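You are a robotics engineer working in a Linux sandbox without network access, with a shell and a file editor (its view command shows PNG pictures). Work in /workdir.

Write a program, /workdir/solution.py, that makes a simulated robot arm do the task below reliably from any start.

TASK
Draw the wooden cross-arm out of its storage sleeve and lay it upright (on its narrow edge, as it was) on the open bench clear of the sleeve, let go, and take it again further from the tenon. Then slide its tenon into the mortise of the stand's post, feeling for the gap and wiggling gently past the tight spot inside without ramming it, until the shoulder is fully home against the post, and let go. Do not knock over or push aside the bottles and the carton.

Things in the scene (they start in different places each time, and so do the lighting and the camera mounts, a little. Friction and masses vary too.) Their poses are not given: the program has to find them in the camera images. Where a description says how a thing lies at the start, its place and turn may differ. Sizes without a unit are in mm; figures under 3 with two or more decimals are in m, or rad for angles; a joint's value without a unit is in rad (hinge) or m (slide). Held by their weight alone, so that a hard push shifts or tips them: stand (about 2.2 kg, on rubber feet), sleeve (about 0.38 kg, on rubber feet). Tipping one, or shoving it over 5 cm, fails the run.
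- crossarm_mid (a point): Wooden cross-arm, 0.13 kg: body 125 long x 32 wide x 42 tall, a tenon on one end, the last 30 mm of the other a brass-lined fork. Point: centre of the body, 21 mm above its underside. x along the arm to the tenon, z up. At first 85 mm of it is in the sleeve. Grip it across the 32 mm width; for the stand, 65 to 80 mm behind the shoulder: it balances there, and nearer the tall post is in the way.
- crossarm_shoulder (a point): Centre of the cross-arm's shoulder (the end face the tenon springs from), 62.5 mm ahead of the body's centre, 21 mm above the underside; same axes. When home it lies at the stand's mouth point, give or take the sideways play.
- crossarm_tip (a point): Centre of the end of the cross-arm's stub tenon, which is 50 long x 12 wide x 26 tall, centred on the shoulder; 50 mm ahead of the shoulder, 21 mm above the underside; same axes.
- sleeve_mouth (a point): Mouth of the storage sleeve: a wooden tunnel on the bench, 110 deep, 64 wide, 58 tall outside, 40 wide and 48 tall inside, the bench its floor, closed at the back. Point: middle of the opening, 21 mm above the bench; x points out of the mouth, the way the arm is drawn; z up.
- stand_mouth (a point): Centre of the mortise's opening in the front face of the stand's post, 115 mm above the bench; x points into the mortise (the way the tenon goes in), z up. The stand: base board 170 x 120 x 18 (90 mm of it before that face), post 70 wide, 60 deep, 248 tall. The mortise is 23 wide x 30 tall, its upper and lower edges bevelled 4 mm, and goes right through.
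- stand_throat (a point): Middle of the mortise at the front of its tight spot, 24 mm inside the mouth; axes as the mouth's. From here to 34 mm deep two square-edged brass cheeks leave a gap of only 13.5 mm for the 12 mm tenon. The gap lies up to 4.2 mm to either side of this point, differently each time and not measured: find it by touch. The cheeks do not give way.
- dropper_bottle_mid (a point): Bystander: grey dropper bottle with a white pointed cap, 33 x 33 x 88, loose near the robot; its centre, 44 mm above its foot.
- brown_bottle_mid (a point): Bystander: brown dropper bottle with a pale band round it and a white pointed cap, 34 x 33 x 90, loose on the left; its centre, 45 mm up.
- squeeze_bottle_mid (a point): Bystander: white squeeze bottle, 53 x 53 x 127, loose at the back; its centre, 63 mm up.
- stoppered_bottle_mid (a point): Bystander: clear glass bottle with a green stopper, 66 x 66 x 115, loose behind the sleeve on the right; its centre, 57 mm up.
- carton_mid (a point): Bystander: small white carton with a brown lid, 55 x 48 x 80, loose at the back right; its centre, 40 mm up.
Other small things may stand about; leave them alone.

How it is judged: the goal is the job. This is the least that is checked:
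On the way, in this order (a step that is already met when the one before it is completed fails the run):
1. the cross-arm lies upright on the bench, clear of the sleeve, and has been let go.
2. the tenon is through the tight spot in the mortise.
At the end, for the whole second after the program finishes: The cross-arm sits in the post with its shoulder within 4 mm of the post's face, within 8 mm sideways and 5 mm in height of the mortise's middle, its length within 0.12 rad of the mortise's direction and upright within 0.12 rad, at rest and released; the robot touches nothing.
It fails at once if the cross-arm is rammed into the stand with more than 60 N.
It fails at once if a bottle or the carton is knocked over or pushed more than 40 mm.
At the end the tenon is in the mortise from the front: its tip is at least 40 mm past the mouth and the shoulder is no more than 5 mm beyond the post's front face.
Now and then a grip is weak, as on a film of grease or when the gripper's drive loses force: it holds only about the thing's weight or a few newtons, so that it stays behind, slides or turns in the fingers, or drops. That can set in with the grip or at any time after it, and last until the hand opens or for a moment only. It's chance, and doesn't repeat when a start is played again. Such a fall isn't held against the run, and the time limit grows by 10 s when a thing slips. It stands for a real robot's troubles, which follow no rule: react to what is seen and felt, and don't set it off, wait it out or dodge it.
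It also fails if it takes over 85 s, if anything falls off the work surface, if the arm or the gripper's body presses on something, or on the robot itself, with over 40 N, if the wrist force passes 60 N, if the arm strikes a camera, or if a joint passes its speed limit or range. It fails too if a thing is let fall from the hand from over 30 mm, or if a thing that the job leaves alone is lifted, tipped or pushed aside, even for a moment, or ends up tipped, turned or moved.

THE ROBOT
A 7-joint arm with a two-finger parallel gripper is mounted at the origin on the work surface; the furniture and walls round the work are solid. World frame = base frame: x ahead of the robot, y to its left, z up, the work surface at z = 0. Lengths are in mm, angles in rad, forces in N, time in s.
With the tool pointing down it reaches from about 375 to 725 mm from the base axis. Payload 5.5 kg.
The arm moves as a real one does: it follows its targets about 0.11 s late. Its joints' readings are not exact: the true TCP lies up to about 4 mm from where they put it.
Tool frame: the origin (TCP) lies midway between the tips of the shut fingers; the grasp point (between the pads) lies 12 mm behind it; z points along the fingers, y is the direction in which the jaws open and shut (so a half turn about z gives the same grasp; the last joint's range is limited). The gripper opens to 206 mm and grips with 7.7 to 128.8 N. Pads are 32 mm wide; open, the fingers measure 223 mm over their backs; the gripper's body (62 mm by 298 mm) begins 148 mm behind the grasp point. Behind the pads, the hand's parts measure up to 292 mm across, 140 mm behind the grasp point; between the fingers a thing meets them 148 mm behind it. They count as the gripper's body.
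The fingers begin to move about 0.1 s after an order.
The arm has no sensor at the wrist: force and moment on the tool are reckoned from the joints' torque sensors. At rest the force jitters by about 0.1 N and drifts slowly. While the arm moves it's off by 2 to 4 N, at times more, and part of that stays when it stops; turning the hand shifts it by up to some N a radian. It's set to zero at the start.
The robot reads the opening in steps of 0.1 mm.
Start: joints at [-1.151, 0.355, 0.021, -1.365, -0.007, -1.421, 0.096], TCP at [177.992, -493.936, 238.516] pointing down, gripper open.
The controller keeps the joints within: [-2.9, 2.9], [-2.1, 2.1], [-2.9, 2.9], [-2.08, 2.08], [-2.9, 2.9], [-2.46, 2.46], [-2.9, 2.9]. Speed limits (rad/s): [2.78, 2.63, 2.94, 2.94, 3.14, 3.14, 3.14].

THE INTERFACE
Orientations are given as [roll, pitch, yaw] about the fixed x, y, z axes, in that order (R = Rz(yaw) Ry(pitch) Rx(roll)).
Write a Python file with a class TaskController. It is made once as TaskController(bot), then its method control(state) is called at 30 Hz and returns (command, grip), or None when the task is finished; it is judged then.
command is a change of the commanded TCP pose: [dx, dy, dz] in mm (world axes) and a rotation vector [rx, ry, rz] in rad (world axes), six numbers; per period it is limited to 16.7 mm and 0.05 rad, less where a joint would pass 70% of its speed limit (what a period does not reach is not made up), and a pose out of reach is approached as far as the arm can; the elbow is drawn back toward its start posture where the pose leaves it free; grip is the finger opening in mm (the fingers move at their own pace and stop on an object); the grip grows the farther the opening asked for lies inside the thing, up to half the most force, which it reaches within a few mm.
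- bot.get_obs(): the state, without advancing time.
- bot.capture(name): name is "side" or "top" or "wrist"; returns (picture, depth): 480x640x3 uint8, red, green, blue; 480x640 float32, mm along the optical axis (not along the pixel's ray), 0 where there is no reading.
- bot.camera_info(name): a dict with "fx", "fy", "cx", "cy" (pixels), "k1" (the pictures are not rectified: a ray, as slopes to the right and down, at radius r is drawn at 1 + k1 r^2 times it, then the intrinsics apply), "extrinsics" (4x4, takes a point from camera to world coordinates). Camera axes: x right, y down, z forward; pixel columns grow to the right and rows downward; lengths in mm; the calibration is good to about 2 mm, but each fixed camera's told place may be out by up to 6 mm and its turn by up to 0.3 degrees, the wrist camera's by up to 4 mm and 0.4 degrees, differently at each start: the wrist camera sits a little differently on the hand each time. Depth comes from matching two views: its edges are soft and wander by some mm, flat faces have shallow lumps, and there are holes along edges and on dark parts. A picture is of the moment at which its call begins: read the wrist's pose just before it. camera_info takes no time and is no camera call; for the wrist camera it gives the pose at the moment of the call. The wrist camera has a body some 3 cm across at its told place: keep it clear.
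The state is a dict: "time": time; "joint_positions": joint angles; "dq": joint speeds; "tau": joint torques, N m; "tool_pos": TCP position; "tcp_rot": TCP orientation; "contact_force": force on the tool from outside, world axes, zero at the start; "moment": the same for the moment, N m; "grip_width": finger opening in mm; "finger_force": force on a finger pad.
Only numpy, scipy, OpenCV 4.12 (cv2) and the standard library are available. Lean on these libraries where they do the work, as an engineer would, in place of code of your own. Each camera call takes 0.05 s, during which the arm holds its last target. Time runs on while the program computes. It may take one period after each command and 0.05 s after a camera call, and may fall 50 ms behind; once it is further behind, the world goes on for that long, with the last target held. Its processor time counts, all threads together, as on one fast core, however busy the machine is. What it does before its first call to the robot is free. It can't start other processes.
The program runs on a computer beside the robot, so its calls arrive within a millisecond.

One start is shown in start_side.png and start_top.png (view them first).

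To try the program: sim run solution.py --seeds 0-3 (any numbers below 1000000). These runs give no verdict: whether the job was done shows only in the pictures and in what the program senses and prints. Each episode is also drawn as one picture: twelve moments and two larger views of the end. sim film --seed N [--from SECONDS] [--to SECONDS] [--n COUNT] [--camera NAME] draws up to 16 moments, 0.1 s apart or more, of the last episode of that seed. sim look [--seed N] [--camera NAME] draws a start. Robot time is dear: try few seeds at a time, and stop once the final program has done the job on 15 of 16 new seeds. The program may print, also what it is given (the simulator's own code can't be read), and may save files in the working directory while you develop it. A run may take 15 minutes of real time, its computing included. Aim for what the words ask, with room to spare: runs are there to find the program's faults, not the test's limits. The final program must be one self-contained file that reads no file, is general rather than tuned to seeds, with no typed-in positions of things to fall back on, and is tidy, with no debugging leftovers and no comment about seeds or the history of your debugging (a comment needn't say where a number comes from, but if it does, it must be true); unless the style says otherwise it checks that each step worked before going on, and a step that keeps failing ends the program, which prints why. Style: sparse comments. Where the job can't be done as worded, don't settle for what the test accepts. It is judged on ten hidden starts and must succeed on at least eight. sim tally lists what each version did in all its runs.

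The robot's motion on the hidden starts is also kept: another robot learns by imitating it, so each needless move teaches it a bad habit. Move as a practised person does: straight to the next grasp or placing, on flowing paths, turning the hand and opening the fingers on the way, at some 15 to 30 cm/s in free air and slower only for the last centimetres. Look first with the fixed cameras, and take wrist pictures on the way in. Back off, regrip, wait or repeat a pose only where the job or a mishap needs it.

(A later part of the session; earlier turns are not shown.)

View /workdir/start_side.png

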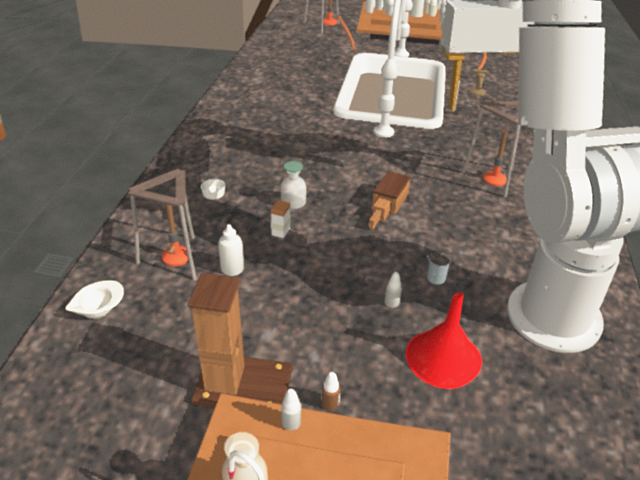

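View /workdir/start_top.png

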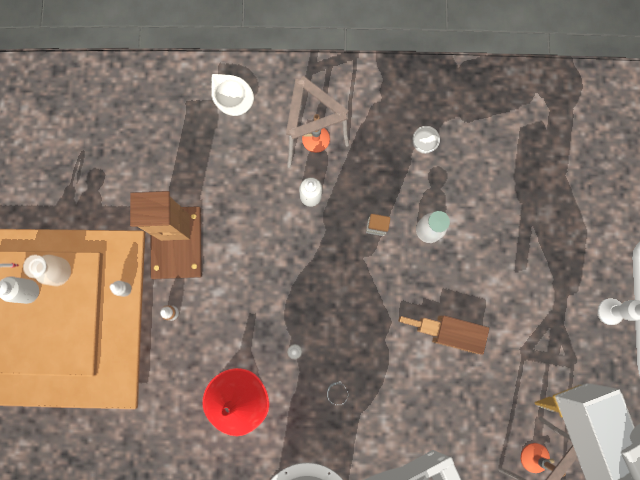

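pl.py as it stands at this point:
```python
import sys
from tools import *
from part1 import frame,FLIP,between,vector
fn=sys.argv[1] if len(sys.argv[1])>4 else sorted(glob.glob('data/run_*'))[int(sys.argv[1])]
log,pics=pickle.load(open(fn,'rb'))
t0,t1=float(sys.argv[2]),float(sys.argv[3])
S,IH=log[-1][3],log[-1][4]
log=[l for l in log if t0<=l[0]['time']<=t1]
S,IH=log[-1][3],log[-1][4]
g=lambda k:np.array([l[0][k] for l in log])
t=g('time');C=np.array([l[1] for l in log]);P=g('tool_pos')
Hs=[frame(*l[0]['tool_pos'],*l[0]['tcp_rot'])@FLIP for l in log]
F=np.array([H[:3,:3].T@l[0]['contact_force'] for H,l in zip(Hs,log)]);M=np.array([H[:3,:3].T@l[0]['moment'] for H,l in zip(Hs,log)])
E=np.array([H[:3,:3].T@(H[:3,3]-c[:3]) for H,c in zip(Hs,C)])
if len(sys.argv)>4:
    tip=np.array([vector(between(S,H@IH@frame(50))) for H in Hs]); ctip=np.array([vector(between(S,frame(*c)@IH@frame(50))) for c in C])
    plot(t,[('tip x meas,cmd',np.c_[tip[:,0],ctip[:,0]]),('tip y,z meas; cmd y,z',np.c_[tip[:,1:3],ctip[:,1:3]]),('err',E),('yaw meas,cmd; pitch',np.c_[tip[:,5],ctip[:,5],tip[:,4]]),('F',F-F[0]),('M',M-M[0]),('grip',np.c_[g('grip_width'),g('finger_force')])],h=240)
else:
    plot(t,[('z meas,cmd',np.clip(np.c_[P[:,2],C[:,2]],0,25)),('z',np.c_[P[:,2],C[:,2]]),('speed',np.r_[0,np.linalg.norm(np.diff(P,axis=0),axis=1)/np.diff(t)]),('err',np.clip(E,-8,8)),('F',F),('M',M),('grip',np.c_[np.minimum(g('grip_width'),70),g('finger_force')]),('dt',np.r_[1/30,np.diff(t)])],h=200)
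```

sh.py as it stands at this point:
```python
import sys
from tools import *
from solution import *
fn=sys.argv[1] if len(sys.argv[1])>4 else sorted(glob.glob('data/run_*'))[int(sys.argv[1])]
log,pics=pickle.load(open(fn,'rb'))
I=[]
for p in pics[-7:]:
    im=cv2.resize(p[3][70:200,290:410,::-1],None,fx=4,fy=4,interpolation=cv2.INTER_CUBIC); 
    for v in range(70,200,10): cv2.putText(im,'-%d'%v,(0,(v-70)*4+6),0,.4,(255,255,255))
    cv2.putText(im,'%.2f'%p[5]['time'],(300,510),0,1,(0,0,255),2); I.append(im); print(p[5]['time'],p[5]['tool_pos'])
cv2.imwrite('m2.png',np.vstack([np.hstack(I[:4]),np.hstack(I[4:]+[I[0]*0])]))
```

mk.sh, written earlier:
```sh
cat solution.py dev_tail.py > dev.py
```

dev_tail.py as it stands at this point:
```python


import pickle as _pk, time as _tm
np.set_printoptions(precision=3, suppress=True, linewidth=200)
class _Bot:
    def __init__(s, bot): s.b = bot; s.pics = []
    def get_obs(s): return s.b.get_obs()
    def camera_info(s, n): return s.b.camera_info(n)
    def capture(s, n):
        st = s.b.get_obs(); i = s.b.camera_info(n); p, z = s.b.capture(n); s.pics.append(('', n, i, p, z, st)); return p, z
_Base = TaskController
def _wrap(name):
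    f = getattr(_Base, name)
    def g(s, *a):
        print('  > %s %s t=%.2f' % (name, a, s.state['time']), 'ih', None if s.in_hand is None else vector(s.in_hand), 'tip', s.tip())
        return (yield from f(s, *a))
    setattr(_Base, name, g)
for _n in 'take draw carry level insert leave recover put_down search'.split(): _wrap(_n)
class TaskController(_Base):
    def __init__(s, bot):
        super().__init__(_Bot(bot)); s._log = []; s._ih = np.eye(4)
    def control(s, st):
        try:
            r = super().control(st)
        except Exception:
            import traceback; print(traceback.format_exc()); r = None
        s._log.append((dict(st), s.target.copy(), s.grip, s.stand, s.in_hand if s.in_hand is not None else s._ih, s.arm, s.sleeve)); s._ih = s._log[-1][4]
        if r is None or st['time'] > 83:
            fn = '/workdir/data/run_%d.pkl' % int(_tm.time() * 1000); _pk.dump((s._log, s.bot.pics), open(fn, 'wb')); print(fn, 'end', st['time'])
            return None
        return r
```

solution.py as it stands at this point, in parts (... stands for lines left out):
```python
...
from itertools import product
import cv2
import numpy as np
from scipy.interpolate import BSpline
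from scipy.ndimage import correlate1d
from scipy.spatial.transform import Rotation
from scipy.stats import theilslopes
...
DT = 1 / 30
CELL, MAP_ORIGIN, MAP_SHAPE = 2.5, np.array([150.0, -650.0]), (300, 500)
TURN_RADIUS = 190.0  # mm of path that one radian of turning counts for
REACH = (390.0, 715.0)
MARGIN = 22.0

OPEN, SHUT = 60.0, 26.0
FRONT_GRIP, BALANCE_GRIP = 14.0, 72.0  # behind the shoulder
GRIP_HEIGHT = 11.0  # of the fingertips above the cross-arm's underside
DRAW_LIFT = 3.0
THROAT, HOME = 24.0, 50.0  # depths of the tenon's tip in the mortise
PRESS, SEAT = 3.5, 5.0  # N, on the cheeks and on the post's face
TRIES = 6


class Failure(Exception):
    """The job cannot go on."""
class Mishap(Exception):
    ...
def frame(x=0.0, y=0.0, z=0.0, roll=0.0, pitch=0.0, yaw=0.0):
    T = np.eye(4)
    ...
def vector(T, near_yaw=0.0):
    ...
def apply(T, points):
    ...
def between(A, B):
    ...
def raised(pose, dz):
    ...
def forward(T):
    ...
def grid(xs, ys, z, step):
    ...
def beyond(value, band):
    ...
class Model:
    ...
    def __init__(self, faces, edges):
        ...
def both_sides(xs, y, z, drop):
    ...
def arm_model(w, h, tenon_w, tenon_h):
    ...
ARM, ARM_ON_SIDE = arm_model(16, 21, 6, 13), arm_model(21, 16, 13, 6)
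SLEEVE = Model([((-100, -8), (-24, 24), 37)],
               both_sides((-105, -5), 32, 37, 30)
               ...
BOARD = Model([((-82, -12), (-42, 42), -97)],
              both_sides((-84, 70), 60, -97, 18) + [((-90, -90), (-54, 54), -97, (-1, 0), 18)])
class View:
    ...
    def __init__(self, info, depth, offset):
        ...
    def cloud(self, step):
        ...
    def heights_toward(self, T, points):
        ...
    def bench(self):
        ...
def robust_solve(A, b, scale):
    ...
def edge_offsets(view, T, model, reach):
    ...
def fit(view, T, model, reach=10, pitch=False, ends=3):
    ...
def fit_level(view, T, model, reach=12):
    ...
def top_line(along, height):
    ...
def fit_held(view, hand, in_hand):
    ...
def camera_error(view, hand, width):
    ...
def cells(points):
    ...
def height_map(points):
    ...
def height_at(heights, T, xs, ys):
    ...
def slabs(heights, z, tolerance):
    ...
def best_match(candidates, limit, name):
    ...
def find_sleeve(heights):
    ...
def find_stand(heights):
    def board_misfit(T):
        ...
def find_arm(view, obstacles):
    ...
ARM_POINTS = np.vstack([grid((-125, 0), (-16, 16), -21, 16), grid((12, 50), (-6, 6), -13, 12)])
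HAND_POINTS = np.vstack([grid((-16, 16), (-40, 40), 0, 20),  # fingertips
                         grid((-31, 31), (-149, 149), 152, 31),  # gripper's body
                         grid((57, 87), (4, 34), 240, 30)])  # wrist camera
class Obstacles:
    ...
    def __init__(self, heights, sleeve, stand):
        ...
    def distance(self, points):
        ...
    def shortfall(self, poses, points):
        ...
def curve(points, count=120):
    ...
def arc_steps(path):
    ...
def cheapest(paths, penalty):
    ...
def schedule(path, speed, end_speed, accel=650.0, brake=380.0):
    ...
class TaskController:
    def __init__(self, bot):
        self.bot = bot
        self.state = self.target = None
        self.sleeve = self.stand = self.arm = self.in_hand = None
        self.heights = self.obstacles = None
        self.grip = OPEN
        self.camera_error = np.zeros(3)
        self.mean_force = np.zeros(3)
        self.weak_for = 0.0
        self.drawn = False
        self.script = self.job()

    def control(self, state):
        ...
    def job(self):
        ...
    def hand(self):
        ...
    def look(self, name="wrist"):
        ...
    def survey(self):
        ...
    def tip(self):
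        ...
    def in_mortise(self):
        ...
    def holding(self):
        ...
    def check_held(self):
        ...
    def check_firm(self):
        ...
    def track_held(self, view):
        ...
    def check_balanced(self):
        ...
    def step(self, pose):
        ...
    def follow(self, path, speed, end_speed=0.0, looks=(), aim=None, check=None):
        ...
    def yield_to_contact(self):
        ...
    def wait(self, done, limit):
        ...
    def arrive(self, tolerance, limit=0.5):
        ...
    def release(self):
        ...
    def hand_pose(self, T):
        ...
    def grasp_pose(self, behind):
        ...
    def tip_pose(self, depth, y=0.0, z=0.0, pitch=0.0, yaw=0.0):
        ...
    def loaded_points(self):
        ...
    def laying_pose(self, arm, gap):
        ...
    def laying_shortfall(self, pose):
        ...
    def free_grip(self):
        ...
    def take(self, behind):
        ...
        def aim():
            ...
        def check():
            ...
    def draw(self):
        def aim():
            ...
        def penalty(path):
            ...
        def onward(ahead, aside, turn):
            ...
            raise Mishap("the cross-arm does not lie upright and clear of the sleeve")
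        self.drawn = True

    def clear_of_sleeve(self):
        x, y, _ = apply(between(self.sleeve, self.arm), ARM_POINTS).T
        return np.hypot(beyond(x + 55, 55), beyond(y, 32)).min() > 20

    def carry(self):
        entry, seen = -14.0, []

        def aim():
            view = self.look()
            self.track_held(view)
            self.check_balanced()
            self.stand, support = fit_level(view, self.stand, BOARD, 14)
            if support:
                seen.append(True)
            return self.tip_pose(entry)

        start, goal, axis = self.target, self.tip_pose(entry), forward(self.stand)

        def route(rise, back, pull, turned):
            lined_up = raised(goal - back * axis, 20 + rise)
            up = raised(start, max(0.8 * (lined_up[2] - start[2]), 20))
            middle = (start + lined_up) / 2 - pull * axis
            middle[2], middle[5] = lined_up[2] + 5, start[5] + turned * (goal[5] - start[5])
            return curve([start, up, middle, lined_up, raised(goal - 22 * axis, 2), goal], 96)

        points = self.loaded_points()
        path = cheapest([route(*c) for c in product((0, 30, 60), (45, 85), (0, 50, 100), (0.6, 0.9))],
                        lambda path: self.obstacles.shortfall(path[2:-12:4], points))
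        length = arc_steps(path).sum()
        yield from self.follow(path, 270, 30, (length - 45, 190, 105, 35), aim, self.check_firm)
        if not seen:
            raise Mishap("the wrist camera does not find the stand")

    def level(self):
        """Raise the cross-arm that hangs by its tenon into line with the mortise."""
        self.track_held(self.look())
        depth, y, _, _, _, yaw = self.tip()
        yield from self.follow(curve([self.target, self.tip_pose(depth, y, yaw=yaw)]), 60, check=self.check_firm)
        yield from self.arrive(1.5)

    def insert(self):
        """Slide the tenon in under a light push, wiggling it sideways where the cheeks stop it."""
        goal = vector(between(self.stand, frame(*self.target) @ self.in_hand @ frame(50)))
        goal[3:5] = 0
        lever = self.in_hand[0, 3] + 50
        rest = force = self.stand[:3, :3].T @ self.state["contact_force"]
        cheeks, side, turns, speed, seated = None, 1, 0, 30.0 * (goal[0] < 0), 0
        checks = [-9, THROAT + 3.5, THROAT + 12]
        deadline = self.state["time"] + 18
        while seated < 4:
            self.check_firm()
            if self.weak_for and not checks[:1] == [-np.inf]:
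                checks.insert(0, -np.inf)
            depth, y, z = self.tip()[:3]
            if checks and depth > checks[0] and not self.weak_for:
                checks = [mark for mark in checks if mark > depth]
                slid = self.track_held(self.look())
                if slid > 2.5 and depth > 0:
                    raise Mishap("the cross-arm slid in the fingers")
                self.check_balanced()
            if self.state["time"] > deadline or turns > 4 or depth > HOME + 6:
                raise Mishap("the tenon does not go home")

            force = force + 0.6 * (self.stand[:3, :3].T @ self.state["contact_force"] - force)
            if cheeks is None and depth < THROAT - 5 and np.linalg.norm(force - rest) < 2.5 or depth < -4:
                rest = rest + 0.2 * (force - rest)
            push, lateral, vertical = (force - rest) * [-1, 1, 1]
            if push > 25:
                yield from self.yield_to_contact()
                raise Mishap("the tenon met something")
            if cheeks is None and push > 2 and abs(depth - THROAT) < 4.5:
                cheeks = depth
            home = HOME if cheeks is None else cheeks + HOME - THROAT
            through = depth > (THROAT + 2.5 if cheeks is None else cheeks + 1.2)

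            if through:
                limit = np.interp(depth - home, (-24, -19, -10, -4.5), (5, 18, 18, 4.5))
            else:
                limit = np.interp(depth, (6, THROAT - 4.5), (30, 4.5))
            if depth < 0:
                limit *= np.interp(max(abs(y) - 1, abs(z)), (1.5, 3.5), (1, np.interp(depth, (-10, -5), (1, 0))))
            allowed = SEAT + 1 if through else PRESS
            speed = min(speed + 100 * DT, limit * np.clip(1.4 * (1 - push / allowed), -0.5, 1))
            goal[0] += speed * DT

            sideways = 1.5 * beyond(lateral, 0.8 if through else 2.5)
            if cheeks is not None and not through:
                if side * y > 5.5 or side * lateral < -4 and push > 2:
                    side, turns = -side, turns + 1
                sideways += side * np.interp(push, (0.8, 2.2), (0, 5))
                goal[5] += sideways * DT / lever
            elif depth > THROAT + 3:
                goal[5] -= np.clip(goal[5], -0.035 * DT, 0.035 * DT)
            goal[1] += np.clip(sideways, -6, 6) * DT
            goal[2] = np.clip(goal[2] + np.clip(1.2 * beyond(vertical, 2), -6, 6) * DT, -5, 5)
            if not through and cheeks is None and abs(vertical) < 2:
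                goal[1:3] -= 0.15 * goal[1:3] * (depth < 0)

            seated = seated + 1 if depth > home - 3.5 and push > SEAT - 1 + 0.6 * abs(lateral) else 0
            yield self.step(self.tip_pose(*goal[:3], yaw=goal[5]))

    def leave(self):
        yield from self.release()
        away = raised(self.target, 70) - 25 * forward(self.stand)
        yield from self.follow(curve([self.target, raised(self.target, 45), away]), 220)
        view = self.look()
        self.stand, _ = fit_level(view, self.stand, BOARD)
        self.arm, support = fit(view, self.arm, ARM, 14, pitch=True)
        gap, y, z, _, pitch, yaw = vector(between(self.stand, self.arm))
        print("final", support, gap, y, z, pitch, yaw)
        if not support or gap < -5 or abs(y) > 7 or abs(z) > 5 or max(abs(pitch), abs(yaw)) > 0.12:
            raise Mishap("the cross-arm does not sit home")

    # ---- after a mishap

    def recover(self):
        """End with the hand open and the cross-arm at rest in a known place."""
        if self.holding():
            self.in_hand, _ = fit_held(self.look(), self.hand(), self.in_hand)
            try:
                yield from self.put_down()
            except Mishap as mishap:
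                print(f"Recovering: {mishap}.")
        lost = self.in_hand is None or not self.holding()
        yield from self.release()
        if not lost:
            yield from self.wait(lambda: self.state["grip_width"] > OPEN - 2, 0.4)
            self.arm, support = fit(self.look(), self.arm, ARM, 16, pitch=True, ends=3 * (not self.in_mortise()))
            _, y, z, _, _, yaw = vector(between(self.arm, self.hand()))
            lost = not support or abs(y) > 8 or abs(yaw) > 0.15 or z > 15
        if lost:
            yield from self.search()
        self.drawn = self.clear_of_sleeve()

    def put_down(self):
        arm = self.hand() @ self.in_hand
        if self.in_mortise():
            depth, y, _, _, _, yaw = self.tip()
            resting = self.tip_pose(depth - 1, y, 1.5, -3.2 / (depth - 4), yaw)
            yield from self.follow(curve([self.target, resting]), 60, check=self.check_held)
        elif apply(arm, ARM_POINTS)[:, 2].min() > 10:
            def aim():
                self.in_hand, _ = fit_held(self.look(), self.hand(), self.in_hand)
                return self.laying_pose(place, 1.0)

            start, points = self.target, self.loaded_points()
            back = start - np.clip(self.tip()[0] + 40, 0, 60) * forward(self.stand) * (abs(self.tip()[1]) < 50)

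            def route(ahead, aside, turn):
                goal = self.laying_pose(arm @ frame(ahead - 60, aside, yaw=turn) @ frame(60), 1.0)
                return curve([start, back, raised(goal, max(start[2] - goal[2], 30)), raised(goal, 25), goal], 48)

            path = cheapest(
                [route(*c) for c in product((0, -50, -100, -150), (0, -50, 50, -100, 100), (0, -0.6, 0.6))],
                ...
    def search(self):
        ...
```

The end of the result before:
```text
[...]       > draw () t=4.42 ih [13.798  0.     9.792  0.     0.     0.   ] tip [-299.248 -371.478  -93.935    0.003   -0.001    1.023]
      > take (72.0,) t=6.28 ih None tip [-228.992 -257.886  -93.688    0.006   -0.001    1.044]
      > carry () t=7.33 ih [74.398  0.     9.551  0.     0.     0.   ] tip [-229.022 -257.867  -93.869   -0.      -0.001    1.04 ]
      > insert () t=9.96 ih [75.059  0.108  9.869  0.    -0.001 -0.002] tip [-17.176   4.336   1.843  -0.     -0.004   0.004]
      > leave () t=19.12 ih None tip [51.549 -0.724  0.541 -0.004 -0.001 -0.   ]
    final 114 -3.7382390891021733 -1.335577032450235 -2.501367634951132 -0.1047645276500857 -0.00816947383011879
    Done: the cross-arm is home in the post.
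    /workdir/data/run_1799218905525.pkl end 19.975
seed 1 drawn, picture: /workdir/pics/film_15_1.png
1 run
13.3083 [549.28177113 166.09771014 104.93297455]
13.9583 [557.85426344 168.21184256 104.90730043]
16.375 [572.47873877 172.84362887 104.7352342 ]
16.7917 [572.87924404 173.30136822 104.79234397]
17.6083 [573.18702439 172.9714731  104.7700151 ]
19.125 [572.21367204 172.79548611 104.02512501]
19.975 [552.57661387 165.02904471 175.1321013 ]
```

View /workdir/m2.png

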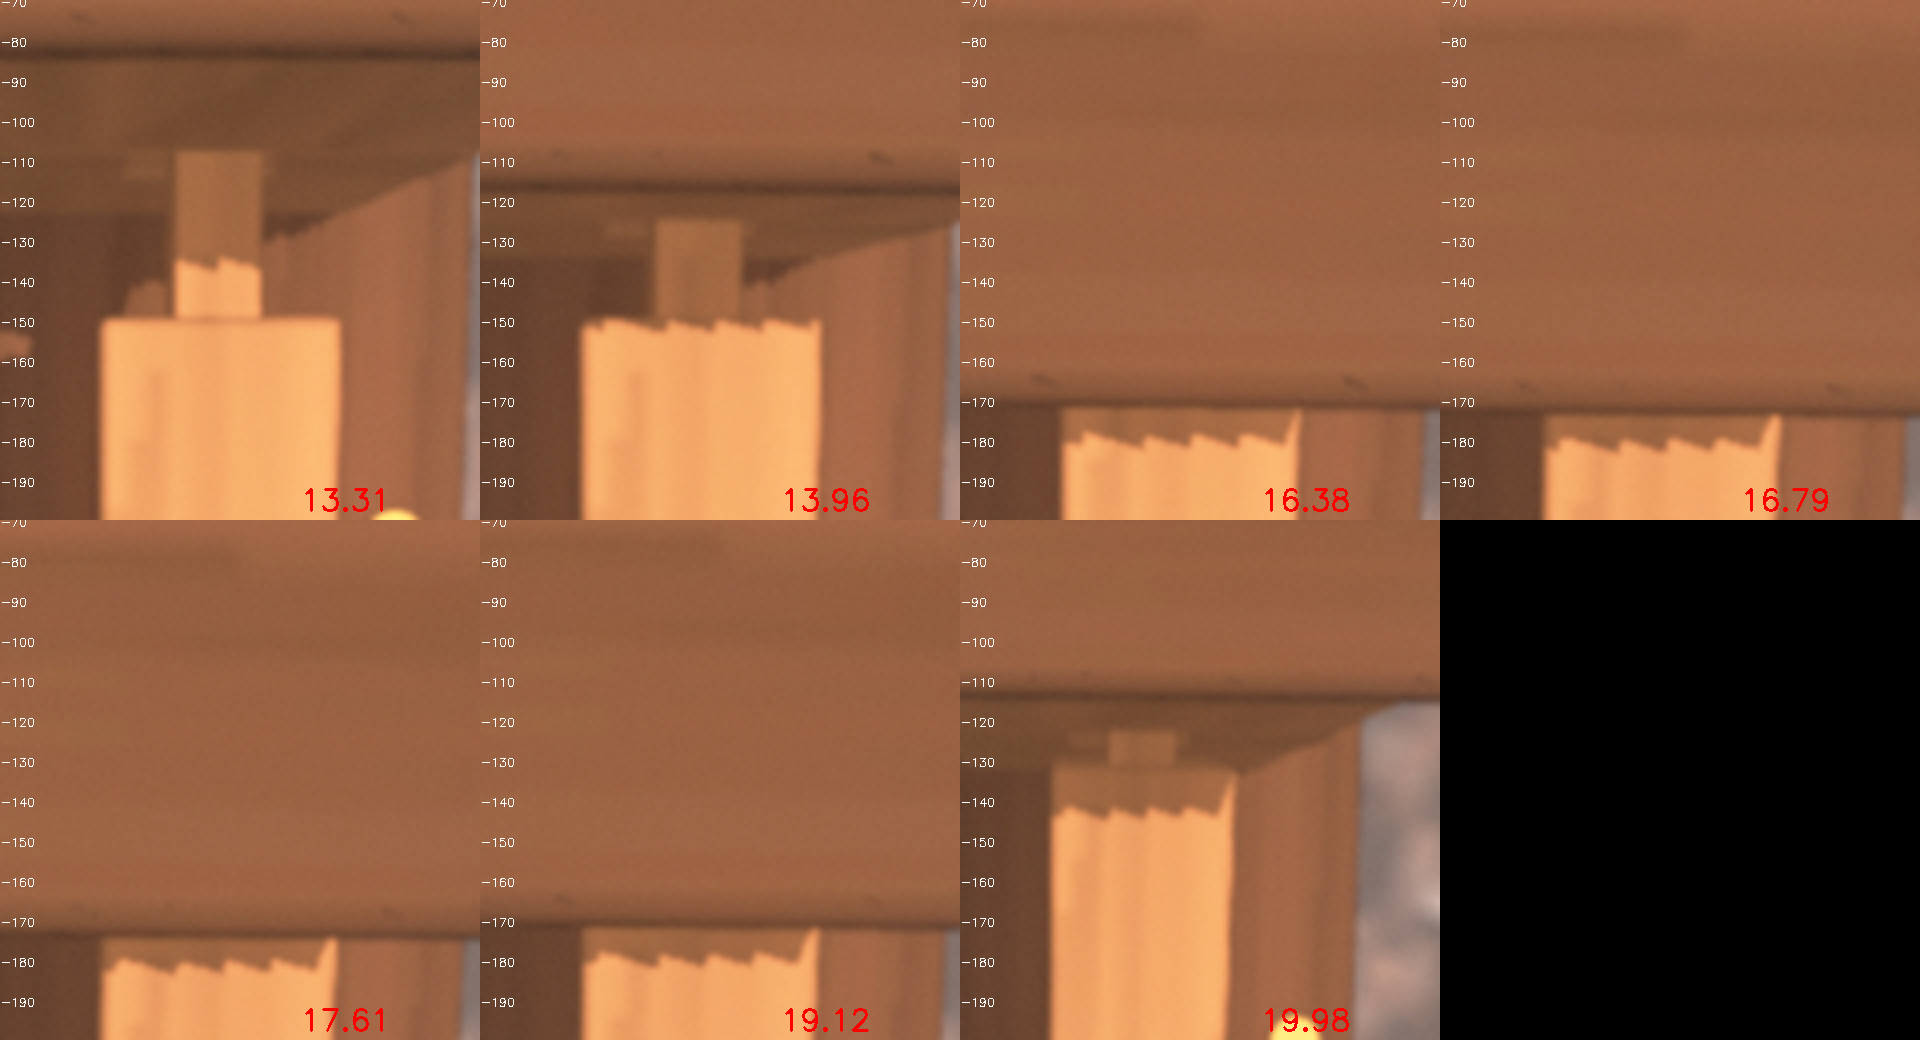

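```bash
cd /workdir; python3 - <<'E'
s=open('solution.py').read()
a=s.index("    def insert(self):"); b=s.index("    def leave(self):")
new='''    def insert(self):
        yield from self.enter()
        cheeks = yield from self.pass_cheeks()
        yield from self.seat(cheeks + HOME - THROAT)
        yield from self.ease_down()

    def start_feeling(self):
        self.aimed = vector(between(self.stand, frame(*self.target) @ self.in_hand @ frame(50)))
        self.free_force = self.stand[:3, :3].T @ self.state["contact_force"]
        self.load = np.zeros(3)

    def feel(self, speed, most_push, sideways=0.0, side_play=0.8):
        """One period of sliding along the mortise, giving way to what the tenon touches."""
        self.check_firm()
        force = self.stand[:3, :3].T @ self.state["contact_force"] - self.free_force
        self.load += 0.6 * (force * [-1, 1, 1] - self.load)
        push, lateral, vertical = self.load
        self.aimed[:3] += DT * np.array([
            speed * np.clip(1.4 * (1 - push / most_push), -0.5, 1),
            np.clip(sideways + 1.5 * beyond(lateral, side_play), -6, 6),
            np.clip(1.2 * beyond(vertical, 2), -6, 6)])
        depth, y, z, _, pitch, yaw = self.aimed
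        return self.step(self.tip_pose(depth - 0.07 * np.clip(push - 1, 0, 30), y, z, pitch, yaw))

    def slid(self):
        before = self.in_hand
        if self.track_held(self.look()) > 2.5:
            return True
        self.in_hand = before
        return False

    def check_not_slid(self):
        if self.slid():
            raise Mishap("the cross-arm slid in the fingers")

    def enter(self):
        for _ in range(3):
            self.start_feeling()
            looked, blocked = self.in_mortise(), 0.0
            while blocked < 0.4:
                depth, y, z = self.tip()[:3]
                if depth > THROAT - 4.5:
                    return
                if not looked and depth > ENTRY + 3:
                    looked = True
                    if self.slid():
                        break
                speed = np.interp(depth, (8, THROAT - 4.5), (30, CREEP))
                if -8 < depth < 0:
                    speed *= np.interp(max(abs(y) - 1, abs(z)), (2, 4), (1, 0.1))
                if np.linalg.norm(self.load) < 2.5:
                    self.free_force += 0.2 * self.load * [-1, 1, 1]
                blocked += DT * (self.load[0] > 3) * max(1, self.load[0] / 4)
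                yield self.feel(speed, SEAT)

            clear = self.target - max(self.tip()[0] - ENTRY, 0) * forward(self.stand)
            yield from self.follow(curve([self.target, clear]), 80, check=self.check_firm)
            yield from self.follow(curve([self.target, self.aim_at_mouth()]), 80, check=self.check_firm)
            yield from self.arrive(1.5)
        raise Mishap("the tenon does not enter the mortise")

    def pass_cheeks(self):
        """Press lightly and swing the tip from side to side until it drops into the gap."""
        cheeks, side, turns = None, 1, 0
        deadline = self.state["time"] + 15
        while True:
            depth, y, _ = self.tip()[:3]
            push, lateral, _ = self.load
            if depth > (THROAT + 3.5 if cheeks is None else cheeks + 2):
                self.check_not_slid()
                return THROAT if cheeks is None else cheeks
            if cheeks is None and push > 2:
                cheeks = depth
            swing = 0.0
            if cheeks is not None and depth < cheeks + 1.2:
                if side * y > 5.5 or (side * lateral < -4 and push > 2):
                    side, turns = -side, turns + 1
                    self.check_not_slid()
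                swing = side * np.interp(push, (0.8, 2.2), (0, 5))
            if turns > 4 or self.state["time"] > deadline:
                raise Mishap("the tenon does not find the gap")
            self.aimed[5] += swing * DT / (self.in_hand[0, 3] + 50)
            yield self.feel(CREEP, PRESS, swing, 2.5 if swing else 0.8)

    def seat(self, home):
        looked, seated = False, 0
        deadline = self.state["time"] + 8
        while seated < 3:
            depth = self.tip()[0]
            push, lateral, _ = self.load
            if not looked and depth > home - 13:
                looked = True
                self.check_not_slid()
            if depth > home + 6 or self.state["time"] > deadline:
                raise Mishap("the shoulder does not seat")
            seated = seated + 1 if depth > home - 4 and push > SEAT - 1 + 0.6 * abs(lateral) else 0
            self.aimed[5] -= np.clip(self.aimed[5], -0.035 * DT, 0.035 * DT)
            yield self.feel(np.interp(depth - home, (-24, -19, -10, -4), (CREEP, 18, 18, CREEP)), SEAT + 1)

    def ease_down(self):
        """Lower the cross-arm until it hangs by its tenon: dropping through the play would kick it out."""
        for share in np.diff((1 - np.cos(np.linspace(0, np.pi, 31))) / 2):
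            self.aimed += share * np.array([-21 * DROOP, 0, 2, 0, -DROOP, 0])
            yield self.feel(CREEP, PRESS)
        for _ in range(6):
            yield self.feel(CREEP, PRESS)

'''
s=s[:a]+new+s[b:]
s=s.replace('''        entry, seen = -14.0, []

        def aim():
            view = self.look()
            self.track_held(view)
            self.check_balanced()
            self.stand, support = fit_level(view, self.stand, BOARD, 14)
            if support:
                seen.append(True)
            return self.tip_pose(entry)

        start, goal, axis = self.target, self.tip_pose(entry), forward(self.stand)
''','''        start, goal, axis = self.target, self.tip_pose(ENTRY), forward(self.stand)
''')
s=s.replace('''        yield from self.follow(path, 270, 30, (length - 45, 190, 105, 35), aim, self.check_firm)
        if not seen:
''','''        yield from self.follow(path, 270, 30, (length - 45, 190, 105, 35), self.aim_at_mouth, self.check_firm)
        if not self.stand_seen:
''')
s=s.replace('''    def carry(self):
''','''    def aim_at_mouth(self):
        view = self.look()
        self.track_held(view)
        self.check_balanced()
        self.stand, support = fit_level(view, self.stand, BOARD, 14)
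        self.stand_seen |= support > 0
        return self.tip_pose(ENTRY)

    def carry(self):
''')
s=s.replace("        self.drawn = False\n","        self.drawn = self.stand_seen = False\n        self.aimed = self.free_force = self.load = None\n")
s=s.replace("THROAT, HOME = 24.0, 50.0  #","ENTRY, THROAT, HOME = -14.0, 24.0, 50.0  #")
s=s.replace("TRIES = 6","CREEP = 4.5  # mm/s\nDROOP = 0.09  # rad that the play in the mortise lets the cross-arm sink\nTRIES = 6")
open('solution.py','w').write(s)
s=open('dev_tail.py').read()
s=s.replace("level insert leave","level enter pass_cheeks seat ease_down leave")
open('dev_tail.py','w').write(s)
E
sh mk.sh; sim run dev.py --seeds 1-2 | tee out.txt; f=($(grep -o '/workdir/data/run[0-9_]*.pkl' out.txt)); python3 pl.py ${f[0]} 11 30 i; cp m.png m3.png; python3 pl.py ${f[1]} 11 30 i; python3 sh.py ${f[0]}
```

View /workdir/m.png

View /workdir/m2.png

```text
seed 1: ran (23.87 s, 0.33 s of it while the program computed)
  peaks (forces smoothed over 0.04 s; joint_speed as a share of its limit): {'wrist_N': 19.06, 'joint_speed': 0.36}
  printed:
      > take (14.0,) t=0.29 ih None tip [-301.104 -368.396  -94.       0.       0.       1.03 ]
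      > draw () t=4.08 ih [13.792  0.     9.792  0.     0.     0.   ] tip [-299.261 -371.332  -93.934    0.003   -0.001    1.028]
      > take (72.0,) t=5.92 ih None tip [-228.572 -258.507  -93.644    0.006   -0.001    1.045]
      > carry () t=6.97 ih [74.456  0.     9.549  0.     0.     0.   ] tip [-228.623 -258.476  -93.87    -0.      -0.001    1.041]
      > enter () t=9.61 ih [74.796 -0.277  9.857 -0.     0.    -0.007] tip [-17.023   4.237   1.889  -0.     -0.004   0.003]
      > pass_cheeks () t=11.16 ih [74.796 -0.277  9.857 -0.     0.    -0.007] tip [19.617 -0.39   0.574 -0.004 -0.001  0.   ]
      > seat (np.float64(49.37279718906419),) t=17.04 ih [74.796 -0.277  9.857 -0.     0.    -0.007] tip [25.459 -2.756  0.999 -0.004 -0.004 -0.019]
      > ease_down () t=20.24 ih [74.796 -0.277  9.857 -0.     0.    -0.007] tip [49.326 -2.25   0.105 -0.004  0.     0.   ]
      > leave () t=21.44 ih [74.796 -0.277  9.857 -0.     0.    -0.007] tip [47.234 -1.366  3.237 -0.004 -0.088 -0.   ]
    final 112 -2.3242690709631866 -1.3859037678190305 -2.7458366315615095 -0.09659102693136412 0.01100551184056986
    Done: the cross-arm is home in the post.
    /workdir/data/run_1799219067377.pkl end 22.4417
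seed 2: ran (18.57 s, 0.28 s of it while the program computed)
  peaks (forces smoothed over 0.04 s; joint_speed as a share of its limit): {'wrist_N': 19.36, 'joint_speed': 0.44}
  printed:
      > take (14.0,) t=0.23 ih None tip [ -95.211 -168.196  -94.       0.       0.       1.597]
      > draw () t=4.44 ih [14.651  0.     9.411  0.     0.     0.   ] tip [-111.473 -175.742  -94.005    0.001    0.       1.618]
      > take (72.0,) t=5.79 ih None tip [-118.646  -51.102  -94.406    0.002   -0.001    1.624]
      > carry () t=6.81 ih [74.92   0.     9.653  0.     0.     0.   ] tip [-118.919  -51.115  -93.912    0.001   -0.001    1.619]
      > enter () t=9.24 ih [74.767 -0.369  9.306  0.    -0.002 -0.013] tip [-17.457   3.508   2.504   0.009  -0.004  -0.001]
      > pass_cheeks () t=10.79 ih [74.767 -0.369  9.306  0.    -0.002 -0.013] tip [19.635 -0.325  0.499  0.003 -0.001 -0.   ]
      > seat (50.0,) t=12.53 ih [74.767 -0.369  9.306  0.    -0.002 -0.013] tip [27.668 -0.323  0.73   0.003 -0.001 -0.   ]
      > ease_down () t=14.93 ih [74.767 -0.369  9.306  0.    -0.002 -0.013] tip [48.763 -0.329 -0.404  0.002  0.001  0.   ]
      > leave () t=16.12 ih [74.767 -0.369  9.306  0.    -0.002 -0.013] tip [47.243 -0.496  3.244  0.003 -0.088  0.   ]
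    final 113 -2.7528774833559164 -0.6844821134893273 -2.649304342536308 -0.10054720744637824 0.0033933428384433917
    Done: the cross-arm is home in the post.
    /workdir/data/run_1799219066898.pkl end 17.125
seed 1 drawn, picture: /workdir/pics/film_17_1.png
seed 2 drawn, picture: /workdir/pics/film_17_2.png
2 run
8.8083 [476.27917229  52.37276536 128.82349829]
9.1917 [477.72956263 121.8442624  123.75400979]
9.8083 [512.13381215 154.45846557 105.03572009]
14.225 [545.79082783 163.82851256 105.06163215]
17.0417 [547.01479165 165.221101   105.02600721]
18.425 [558.33125219 167.35639696 104.74574509]
22.4417 [550.71299402 165.67945775 166.9811612 ]
```

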